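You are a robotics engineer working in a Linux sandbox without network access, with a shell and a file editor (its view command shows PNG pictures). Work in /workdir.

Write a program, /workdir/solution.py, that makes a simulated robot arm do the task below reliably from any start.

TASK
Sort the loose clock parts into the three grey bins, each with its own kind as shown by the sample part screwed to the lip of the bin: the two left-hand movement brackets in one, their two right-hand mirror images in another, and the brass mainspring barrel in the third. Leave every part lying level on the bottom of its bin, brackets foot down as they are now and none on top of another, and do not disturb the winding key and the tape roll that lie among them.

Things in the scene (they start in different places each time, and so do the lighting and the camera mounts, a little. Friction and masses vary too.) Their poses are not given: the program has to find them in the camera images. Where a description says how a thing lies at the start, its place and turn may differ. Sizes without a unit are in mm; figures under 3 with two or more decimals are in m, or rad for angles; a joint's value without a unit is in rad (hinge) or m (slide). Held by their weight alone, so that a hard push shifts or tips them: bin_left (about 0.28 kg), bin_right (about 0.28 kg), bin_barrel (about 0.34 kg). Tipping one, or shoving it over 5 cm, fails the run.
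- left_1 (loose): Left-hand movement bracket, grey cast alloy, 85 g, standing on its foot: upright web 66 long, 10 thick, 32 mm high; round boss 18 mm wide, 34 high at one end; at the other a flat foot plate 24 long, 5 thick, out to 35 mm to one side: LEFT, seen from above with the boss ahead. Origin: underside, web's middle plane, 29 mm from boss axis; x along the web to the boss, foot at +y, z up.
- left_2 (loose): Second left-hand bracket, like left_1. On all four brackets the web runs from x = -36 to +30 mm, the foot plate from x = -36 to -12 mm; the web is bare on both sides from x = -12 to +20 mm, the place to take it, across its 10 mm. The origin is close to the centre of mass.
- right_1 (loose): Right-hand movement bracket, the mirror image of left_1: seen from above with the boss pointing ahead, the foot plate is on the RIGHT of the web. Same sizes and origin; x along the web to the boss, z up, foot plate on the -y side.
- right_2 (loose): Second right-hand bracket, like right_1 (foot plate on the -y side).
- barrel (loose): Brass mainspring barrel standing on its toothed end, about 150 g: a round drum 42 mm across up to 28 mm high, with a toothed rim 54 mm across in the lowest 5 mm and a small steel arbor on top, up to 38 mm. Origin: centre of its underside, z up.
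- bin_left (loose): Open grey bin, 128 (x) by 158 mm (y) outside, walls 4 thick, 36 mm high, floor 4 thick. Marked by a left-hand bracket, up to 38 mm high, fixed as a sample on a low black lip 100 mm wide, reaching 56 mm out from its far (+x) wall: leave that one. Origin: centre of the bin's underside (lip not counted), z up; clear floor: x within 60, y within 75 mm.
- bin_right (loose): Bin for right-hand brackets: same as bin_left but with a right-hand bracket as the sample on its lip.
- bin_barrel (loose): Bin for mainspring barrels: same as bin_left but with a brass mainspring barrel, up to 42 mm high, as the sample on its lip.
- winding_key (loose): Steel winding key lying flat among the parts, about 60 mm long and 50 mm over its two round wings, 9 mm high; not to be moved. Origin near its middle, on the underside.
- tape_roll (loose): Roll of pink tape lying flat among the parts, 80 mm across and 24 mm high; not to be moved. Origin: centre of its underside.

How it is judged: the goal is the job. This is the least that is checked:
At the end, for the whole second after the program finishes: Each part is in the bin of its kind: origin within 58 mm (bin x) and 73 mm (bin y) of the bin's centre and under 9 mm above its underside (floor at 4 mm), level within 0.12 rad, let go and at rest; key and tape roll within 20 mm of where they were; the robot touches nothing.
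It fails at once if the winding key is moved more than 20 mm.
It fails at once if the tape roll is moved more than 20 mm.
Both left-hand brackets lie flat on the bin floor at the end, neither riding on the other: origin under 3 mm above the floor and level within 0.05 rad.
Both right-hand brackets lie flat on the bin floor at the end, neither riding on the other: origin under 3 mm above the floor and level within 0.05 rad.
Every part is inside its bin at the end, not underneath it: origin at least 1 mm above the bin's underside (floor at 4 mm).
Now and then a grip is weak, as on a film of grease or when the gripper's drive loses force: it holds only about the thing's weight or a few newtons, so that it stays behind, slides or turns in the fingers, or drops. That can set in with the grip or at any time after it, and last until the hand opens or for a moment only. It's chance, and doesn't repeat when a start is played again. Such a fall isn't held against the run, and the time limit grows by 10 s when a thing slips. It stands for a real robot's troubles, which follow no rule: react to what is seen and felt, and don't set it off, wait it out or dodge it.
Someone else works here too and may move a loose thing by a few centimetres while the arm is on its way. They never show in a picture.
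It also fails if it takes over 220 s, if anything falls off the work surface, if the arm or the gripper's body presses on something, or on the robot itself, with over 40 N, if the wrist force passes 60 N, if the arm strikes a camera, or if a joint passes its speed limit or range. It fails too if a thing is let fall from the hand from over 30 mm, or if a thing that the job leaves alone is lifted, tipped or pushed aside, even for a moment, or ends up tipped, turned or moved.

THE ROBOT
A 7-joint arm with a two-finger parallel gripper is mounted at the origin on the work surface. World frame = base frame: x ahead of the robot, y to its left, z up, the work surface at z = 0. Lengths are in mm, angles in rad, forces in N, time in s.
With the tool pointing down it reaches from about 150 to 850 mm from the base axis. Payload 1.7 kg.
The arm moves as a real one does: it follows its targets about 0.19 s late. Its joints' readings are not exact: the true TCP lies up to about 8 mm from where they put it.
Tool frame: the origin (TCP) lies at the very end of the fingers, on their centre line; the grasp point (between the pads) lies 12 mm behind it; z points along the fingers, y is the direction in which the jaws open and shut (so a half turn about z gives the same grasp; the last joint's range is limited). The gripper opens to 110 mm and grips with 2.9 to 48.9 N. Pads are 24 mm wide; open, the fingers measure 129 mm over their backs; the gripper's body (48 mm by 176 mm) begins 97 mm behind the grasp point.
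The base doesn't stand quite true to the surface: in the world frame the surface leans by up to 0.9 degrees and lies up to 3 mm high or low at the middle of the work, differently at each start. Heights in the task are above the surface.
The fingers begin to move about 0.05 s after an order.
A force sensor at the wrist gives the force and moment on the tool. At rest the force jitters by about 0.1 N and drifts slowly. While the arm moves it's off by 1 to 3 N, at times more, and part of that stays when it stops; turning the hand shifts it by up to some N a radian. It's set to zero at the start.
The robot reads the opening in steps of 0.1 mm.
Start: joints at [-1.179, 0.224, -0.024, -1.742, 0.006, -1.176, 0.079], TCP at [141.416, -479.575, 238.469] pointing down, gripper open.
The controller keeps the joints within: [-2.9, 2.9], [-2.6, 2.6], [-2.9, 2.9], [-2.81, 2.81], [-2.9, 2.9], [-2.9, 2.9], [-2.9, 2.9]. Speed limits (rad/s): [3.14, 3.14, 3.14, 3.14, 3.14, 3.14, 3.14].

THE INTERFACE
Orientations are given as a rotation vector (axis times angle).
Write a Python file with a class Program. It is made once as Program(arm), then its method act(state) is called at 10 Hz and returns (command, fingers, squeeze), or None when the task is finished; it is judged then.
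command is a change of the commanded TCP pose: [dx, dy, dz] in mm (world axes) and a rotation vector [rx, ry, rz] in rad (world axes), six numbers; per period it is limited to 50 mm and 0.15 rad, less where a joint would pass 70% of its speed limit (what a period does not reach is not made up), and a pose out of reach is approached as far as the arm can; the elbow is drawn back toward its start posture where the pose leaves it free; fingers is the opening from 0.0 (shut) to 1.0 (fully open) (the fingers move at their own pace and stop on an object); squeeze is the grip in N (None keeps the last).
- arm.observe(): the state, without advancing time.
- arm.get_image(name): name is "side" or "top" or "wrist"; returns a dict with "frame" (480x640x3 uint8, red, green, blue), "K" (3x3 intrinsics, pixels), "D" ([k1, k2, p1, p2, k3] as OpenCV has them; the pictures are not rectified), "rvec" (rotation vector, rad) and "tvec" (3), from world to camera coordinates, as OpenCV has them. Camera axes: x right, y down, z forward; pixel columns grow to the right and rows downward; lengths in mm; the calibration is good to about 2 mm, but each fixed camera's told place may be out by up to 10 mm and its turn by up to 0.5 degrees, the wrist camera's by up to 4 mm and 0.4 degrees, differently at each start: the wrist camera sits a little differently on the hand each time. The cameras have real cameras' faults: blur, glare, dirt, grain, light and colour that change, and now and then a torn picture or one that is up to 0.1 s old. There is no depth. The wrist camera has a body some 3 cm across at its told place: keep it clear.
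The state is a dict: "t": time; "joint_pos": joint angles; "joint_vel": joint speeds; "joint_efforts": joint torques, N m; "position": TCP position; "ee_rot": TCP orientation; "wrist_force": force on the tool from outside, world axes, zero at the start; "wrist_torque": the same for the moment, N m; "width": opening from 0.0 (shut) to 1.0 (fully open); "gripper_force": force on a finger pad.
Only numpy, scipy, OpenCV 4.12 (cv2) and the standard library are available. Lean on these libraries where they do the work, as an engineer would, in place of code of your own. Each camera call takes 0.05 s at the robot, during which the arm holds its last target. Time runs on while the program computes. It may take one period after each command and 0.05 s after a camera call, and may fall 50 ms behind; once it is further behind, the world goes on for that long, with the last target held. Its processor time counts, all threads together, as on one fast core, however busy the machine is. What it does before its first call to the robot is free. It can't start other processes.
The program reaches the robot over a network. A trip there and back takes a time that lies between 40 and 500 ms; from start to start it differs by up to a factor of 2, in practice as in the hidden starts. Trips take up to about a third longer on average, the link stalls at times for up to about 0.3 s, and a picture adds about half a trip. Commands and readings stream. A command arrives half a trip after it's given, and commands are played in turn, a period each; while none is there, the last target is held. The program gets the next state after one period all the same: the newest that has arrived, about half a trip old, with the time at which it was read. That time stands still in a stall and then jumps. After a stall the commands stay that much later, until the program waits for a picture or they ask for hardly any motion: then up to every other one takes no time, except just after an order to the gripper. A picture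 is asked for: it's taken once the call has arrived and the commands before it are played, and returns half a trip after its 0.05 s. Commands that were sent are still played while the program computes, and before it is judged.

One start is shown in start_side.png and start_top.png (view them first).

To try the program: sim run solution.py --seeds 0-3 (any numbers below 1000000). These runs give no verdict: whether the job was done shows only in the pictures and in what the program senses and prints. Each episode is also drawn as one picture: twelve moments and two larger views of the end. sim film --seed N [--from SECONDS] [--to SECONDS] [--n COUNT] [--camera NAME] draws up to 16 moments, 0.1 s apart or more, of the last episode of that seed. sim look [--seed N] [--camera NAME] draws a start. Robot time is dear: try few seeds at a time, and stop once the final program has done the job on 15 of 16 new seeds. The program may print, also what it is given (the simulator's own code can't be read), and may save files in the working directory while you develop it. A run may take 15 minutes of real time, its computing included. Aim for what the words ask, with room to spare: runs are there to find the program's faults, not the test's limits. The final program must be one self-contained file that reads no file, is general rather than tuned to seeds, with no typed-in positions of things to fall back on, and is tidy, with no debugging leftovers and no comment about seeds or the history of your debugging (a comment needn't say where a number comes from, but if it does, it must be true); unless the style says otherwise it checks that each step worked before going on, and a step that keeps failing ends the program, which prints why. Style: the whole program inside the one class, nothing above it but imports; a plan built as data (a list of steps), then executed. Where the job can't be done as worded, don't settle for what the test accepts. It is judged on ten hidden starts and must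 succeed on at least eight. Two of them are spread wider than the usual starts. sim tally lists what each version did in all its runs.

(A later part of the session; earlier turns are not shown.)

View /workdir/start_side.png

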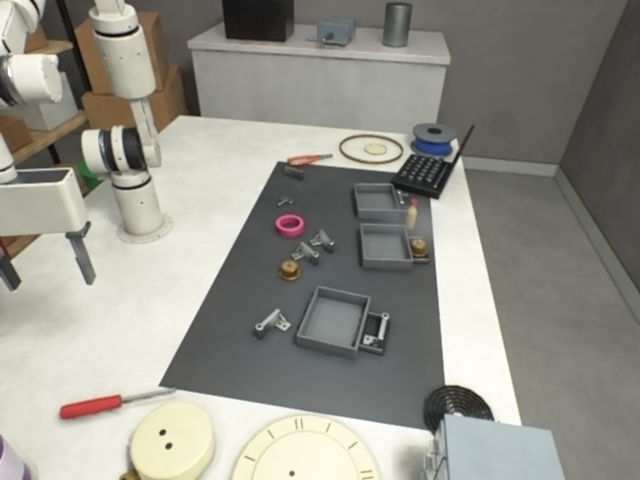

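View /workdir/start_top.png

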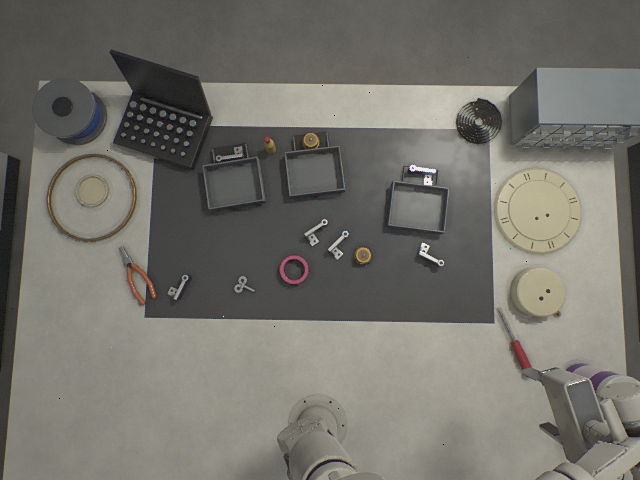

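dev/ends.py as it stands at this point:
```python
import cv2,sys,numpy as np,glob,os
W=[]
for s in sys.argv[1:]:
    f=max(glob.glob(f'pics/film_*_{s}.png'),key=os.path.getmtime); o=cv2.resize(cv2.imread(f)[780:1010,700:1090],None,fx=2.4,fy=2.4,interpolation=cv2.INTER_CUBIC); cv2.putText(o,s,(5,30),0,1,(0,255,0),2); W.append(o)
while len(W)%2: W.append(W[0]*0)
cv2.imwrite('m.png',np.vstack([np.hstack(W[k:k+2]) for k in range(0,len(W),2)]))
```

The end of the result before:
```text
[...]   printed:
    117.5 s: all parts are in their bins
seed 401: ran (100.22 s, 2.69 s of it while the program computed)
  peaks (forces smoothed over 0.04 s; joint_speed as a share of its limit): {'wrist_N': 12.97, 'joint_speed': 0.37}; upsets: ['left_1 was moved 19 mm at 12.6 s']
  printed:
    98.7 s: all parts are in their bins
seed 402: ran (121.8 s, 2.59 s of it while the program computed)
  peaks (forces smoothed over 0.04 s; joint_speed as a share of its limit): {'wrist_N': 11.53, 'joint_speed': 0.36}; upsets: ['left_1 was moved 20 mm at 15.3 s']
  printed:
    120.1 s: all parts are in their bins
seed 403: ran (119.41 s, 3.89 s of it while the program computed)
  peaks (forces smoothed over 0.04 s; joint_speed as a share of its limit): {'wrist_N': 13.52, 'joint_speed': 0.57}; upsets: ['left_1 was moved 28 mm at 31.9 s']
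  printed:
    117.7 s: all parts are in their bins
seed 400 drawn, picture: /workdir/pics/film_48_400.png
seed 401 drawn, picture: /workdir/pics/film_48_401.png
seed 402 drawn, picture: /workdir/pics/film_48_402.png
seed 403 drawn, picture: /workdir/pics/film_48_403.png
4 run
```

```bash
cd /workdir && python3 dev/ends.py 400 401 402 403
```

View /workdir/m.png

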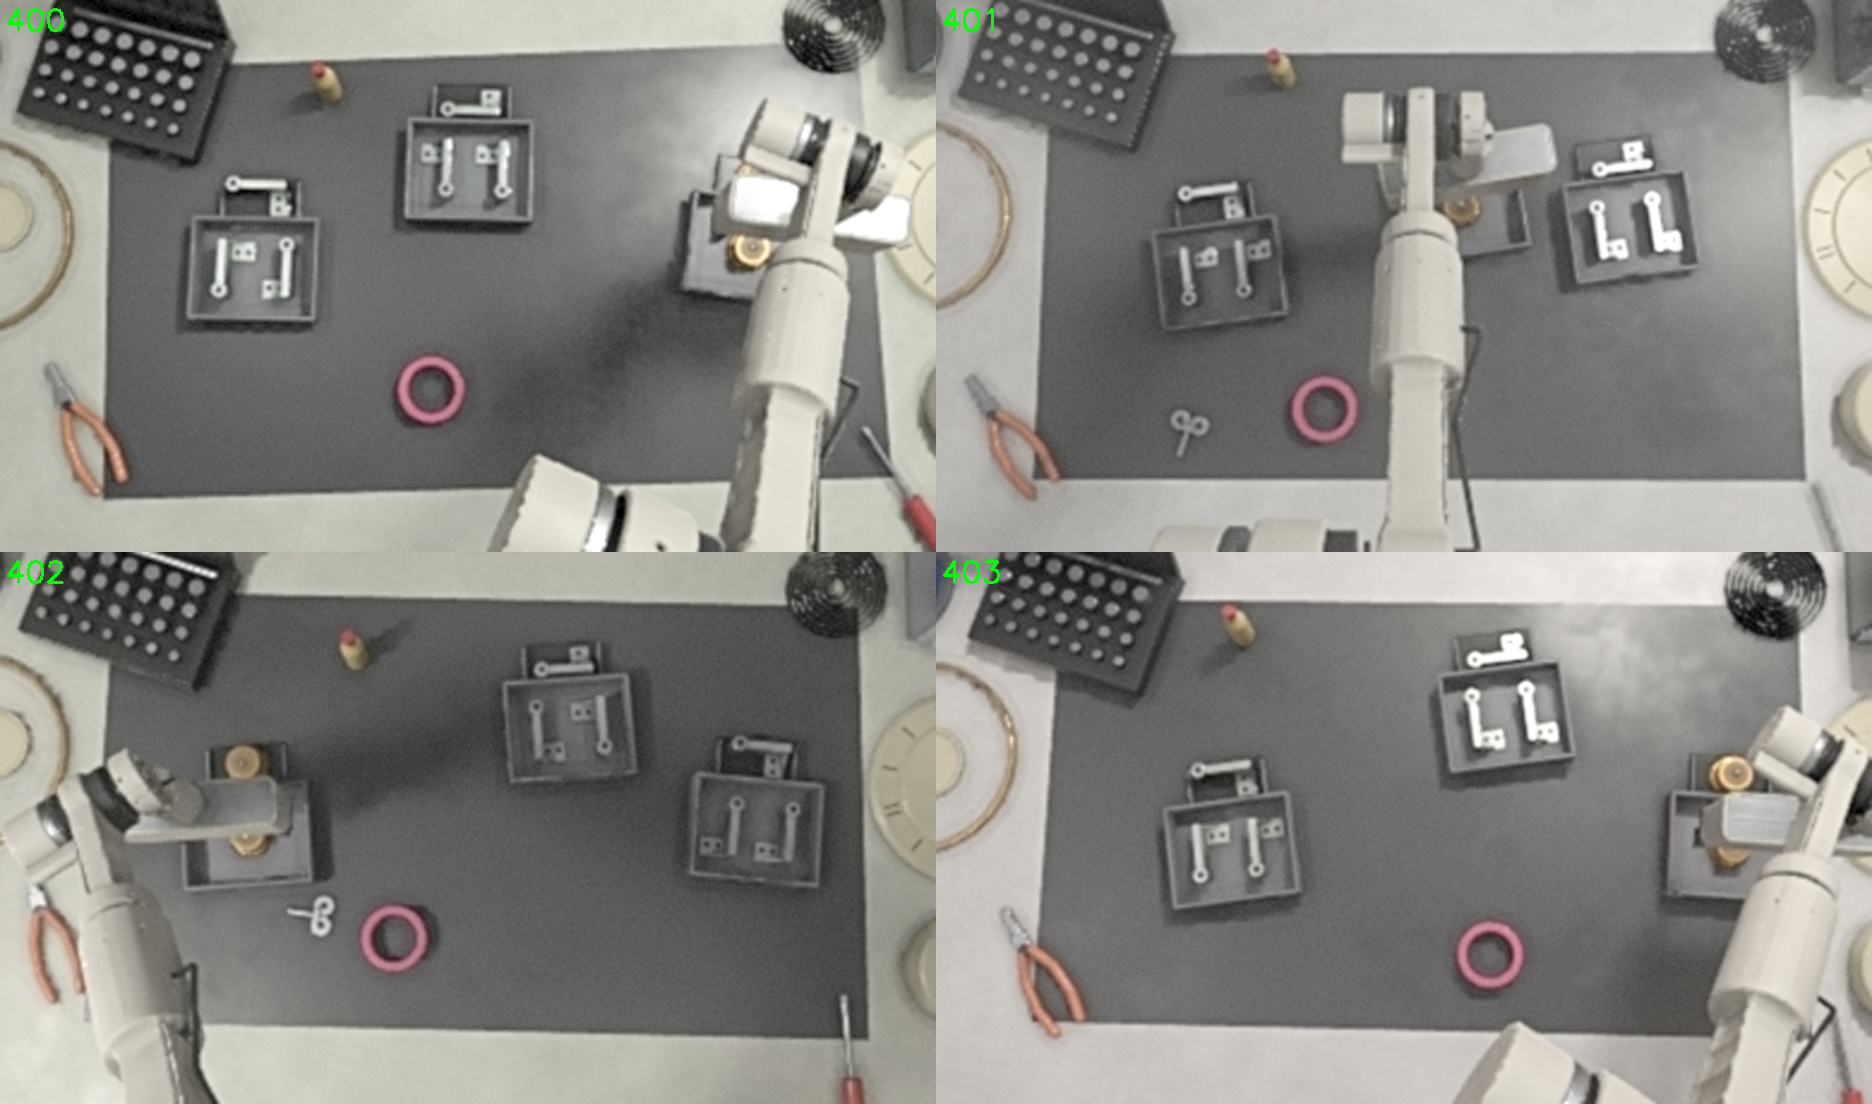

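```bash
cd /workdir && sim run solution.py --seeds 404-409 2>&1 | grep -v drawn; python3 dev/ends.py 404 405 406 407 408 409
```

View /workdir/m.png

```text
seed 404: ran (109.11 s, 3.75 s of it while the program computed)
  peaks (forces smoothed over 0.04 s; joint_speed as a share of its limit): {'wrist_N': 11.36, 'joint_speed': 0.42}; upsets: ['left_1 was moved 27 mm at 27.5 s']
  printed:
    107.5 s: all parts are in their bins
seed 405: ran (115.45 s, 3.67 s of it while the program computed)
  peaks (forces smoothed over 0.04 s; joint_speed as a share of its limit): {'wrist_N': 12.44, 'joint_speed': 0.38}
  printed:
    72.2 s: carry failed: the grip is only 5.7 N
    113.9 s: all parts are in their bins
seed 406: ran (111.61 s, 3.63 s of it while the program computed)
  peaks (forces smoothed over 0.04 s; joint_speed as a share of its limit): {'wrist_N': 9.68, 'joint_speed': 0.51}
  printed:
    110.0 s: all parts are in their bins
seed 407: ran (138.87 s, 4.06 s of it while the program computed)
  peaks (forces smoothed over 0.04 s; joint_speed as a share of its limit): {'wrist_N': 12.52, 'joint_speed': 0.29}
  printed:
    39.0 s: carry failed: the grip is only 8.5 N
    137.2 s: all parts are in their bins
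seed 408: ran (109.42 s, 3.54 s of it while the program computed)
  peaks (forces smoothed over 0.04 s; joint_speed as a share of its limit): {'wrist_N': 11.18, 'joint_speed': 0.41}; upsets: ['left_1 was moved 26 mm at 6.0 s']
  printed:
    107.9 s: all parts are in their bins
seed 409: ran (132.37 s, 2.86 s of it while the program computed)
  peaks (forces smoothed over 0.04 s; joint_speed as a share of its limit): {'wrist_N': 13.92, 'joint_speed': 0.42}
  printed:
    15.3 s: carry failed: the part slipped out of the fingers
    130.7 s: all parts are in their bins
6 run
```

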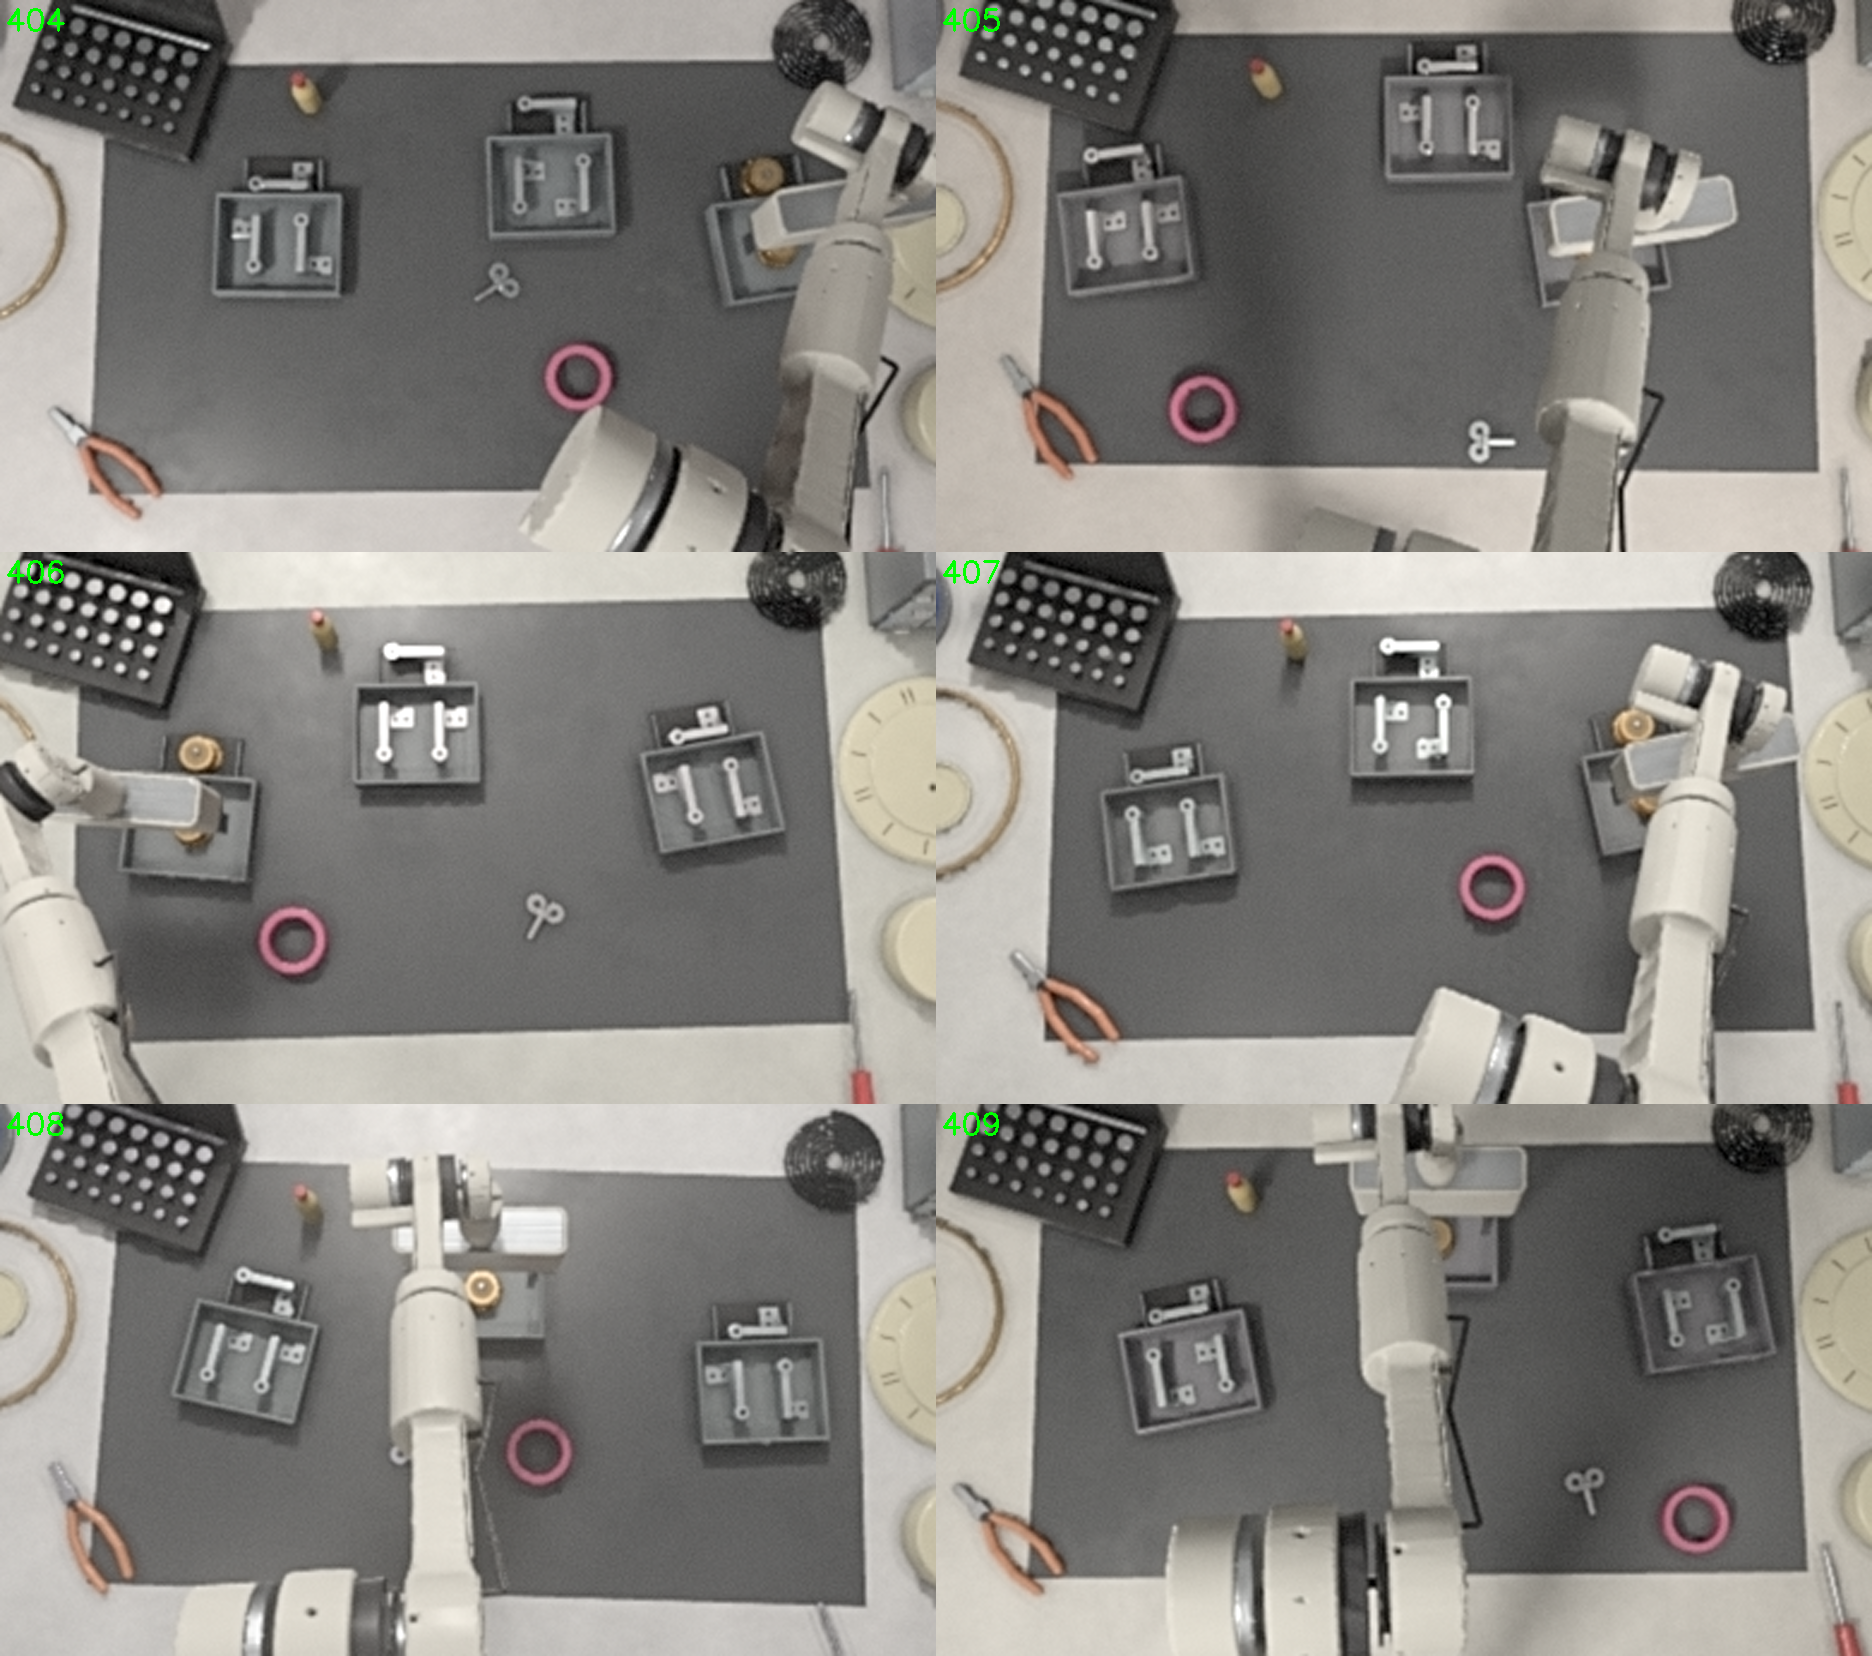

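```bash
cd /workdir && sim film --seed 405 --from 112 --to 115 --n 2 --camera wrist; sim run solution.py --seeds 410-415 2>&1 | grep -v drawn; python3 dev/ends.py 410 411 412 413 414 415; sim tally | tail -3; ls -t pics/part_*405*
```

View /workdir/m.png

```text
picture: /workdir/pics/part_7_405.png
seed 410: ran (118.82 s, 2.52 s of it while the program computed)
  peaks (forces smoothed over 0.04 s; joint_speed as a share of its limit): {'wrist_N': 15.35, 'joint_speed': 0.53}
  printed:
    117.2 s: all parts are in their bins
seed 411: ran (111.92 s, 3.67 s of it while the program computed)
  peaks (forces smoothed over 0.04 s; joint_speed as a share of its limit): {'wrist_N': 11.51, 'joint_speed': 0.4}; upsets: ['left_1 was moved 29 mm at 6.1 s']
  printed:
    110.4 s: all parts are in their bins
seed 412: ran (106.12 s, 3.21 s of it while the program computed)
  peaks (forces smoothed over 0.04 s; joint_speed as a share of its limit): {'wrist_N': 10.96, 'joint_speed': 0.45}
  printed:
    104.6 s: all parts are in their bins
seed 413: ran (106.59 s, 3.3 s of it while the program computed)
  peaks (forces smoothed over 0.04 s; joint_speed as a share of its limit): {'wrist_N': 11.22, 'joint_speed': 0.35}; upsets: ['left_1 was moved 29 mm at 5.2 s']
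  printed:
    105.0 s: all parts are in their bins
seed 414: ran (102.25 s, 2.84 s of it while the program computed)
  peaks (forces smoothed over 0.04 s; joint_speed as a share of its limit): {'wrist_N': 9.58, 'joint_speed': 0.48}
  printed:
    100.7 s: all parts are in their bins
seed 415: ran (114.83 s, 3.17 s of it while the program computed)
  peaks (forces smoothed over 0.04 s; joint_speed as a share of its limit): {'wrist_N': 11.87, 'joint_speed': 0.45}
  printed:
    113.2 s: all parts are in their bins
6 run
version 16, dev/devsol.py: 1 runs, on seeds 215; peak wrist force 0 N, highest fall 0 mm, largest shift of a thing to be left alone 0 mm
version 17, dev/devsol.py: 3 runs, on seeds 215,311,330; peak wrist force 14 N, highest fall 0 mm, largest shift of a thing to be left alone 0 mm
version 18, solution.py as it stands: 16 runs, on seeds 400-415; peak wrist force 15 N, highest fall 27 mm, largest shift of a thing to be left alone 0 mm
pics/part_7_405.png
```

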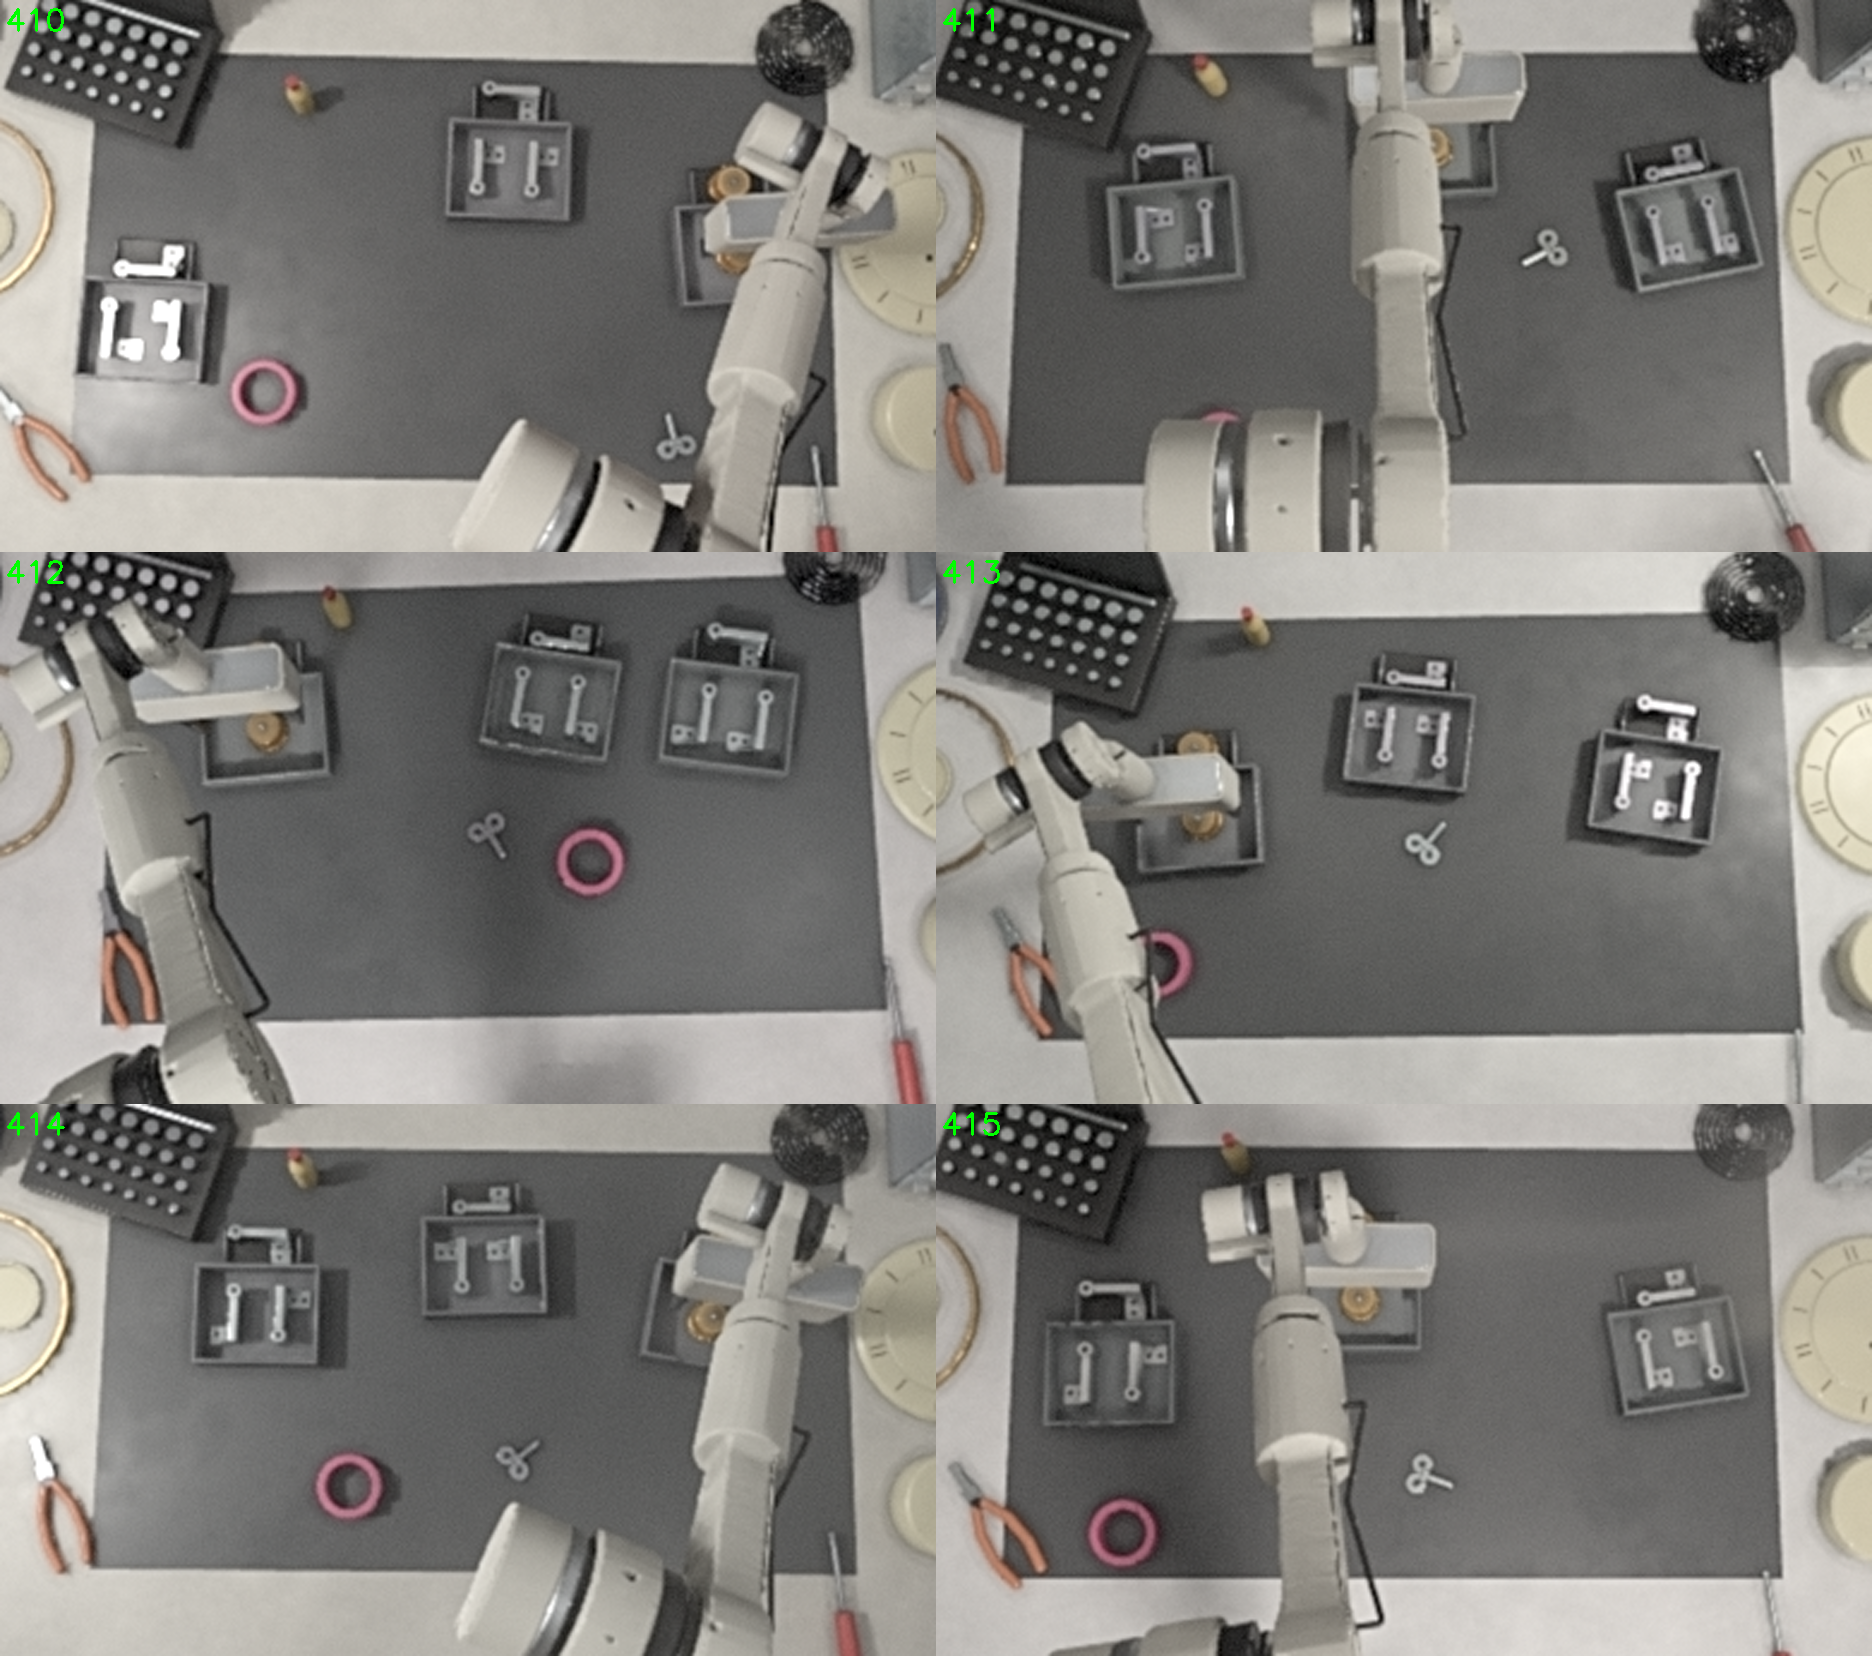

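```bash
cd /workdir && sim film --seed 409 --from 13.4 --to 15.6 --n 12 --camera wrist; cp $(ls -t pics/part_*409* | head -1) m.png; grep -n -i "seed\|debug\|TODO" solution.py; md5sum solution.py dev/v16.py
```

View /workdir/m.png

View /workdir/pics/part_7_405.png

```text
picture: /workdir/pics/part_8_409.png
226ef9746d92706f689c6da33d69f1db  solution.py
226ef9746d92706f689c6da33d69f1db  dev/v16.py
```

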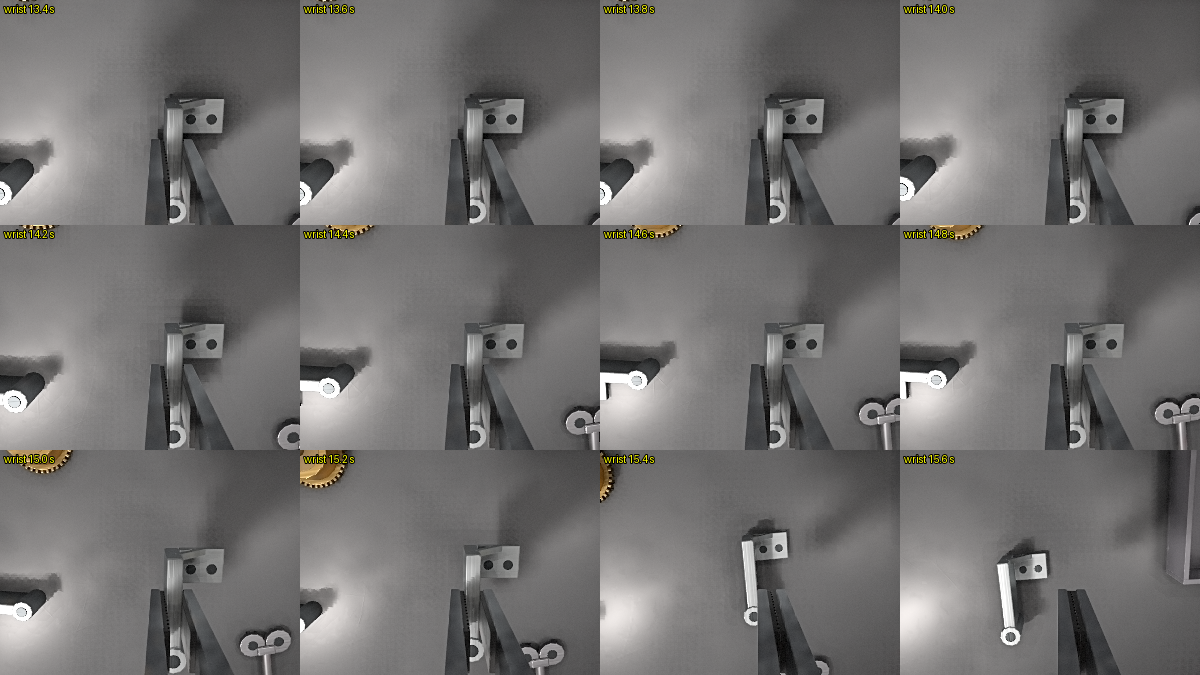

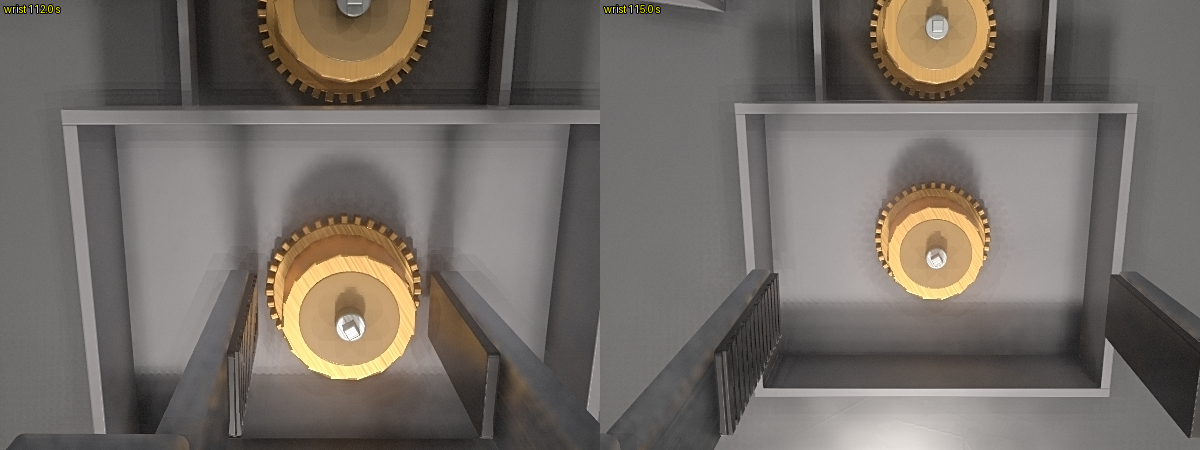

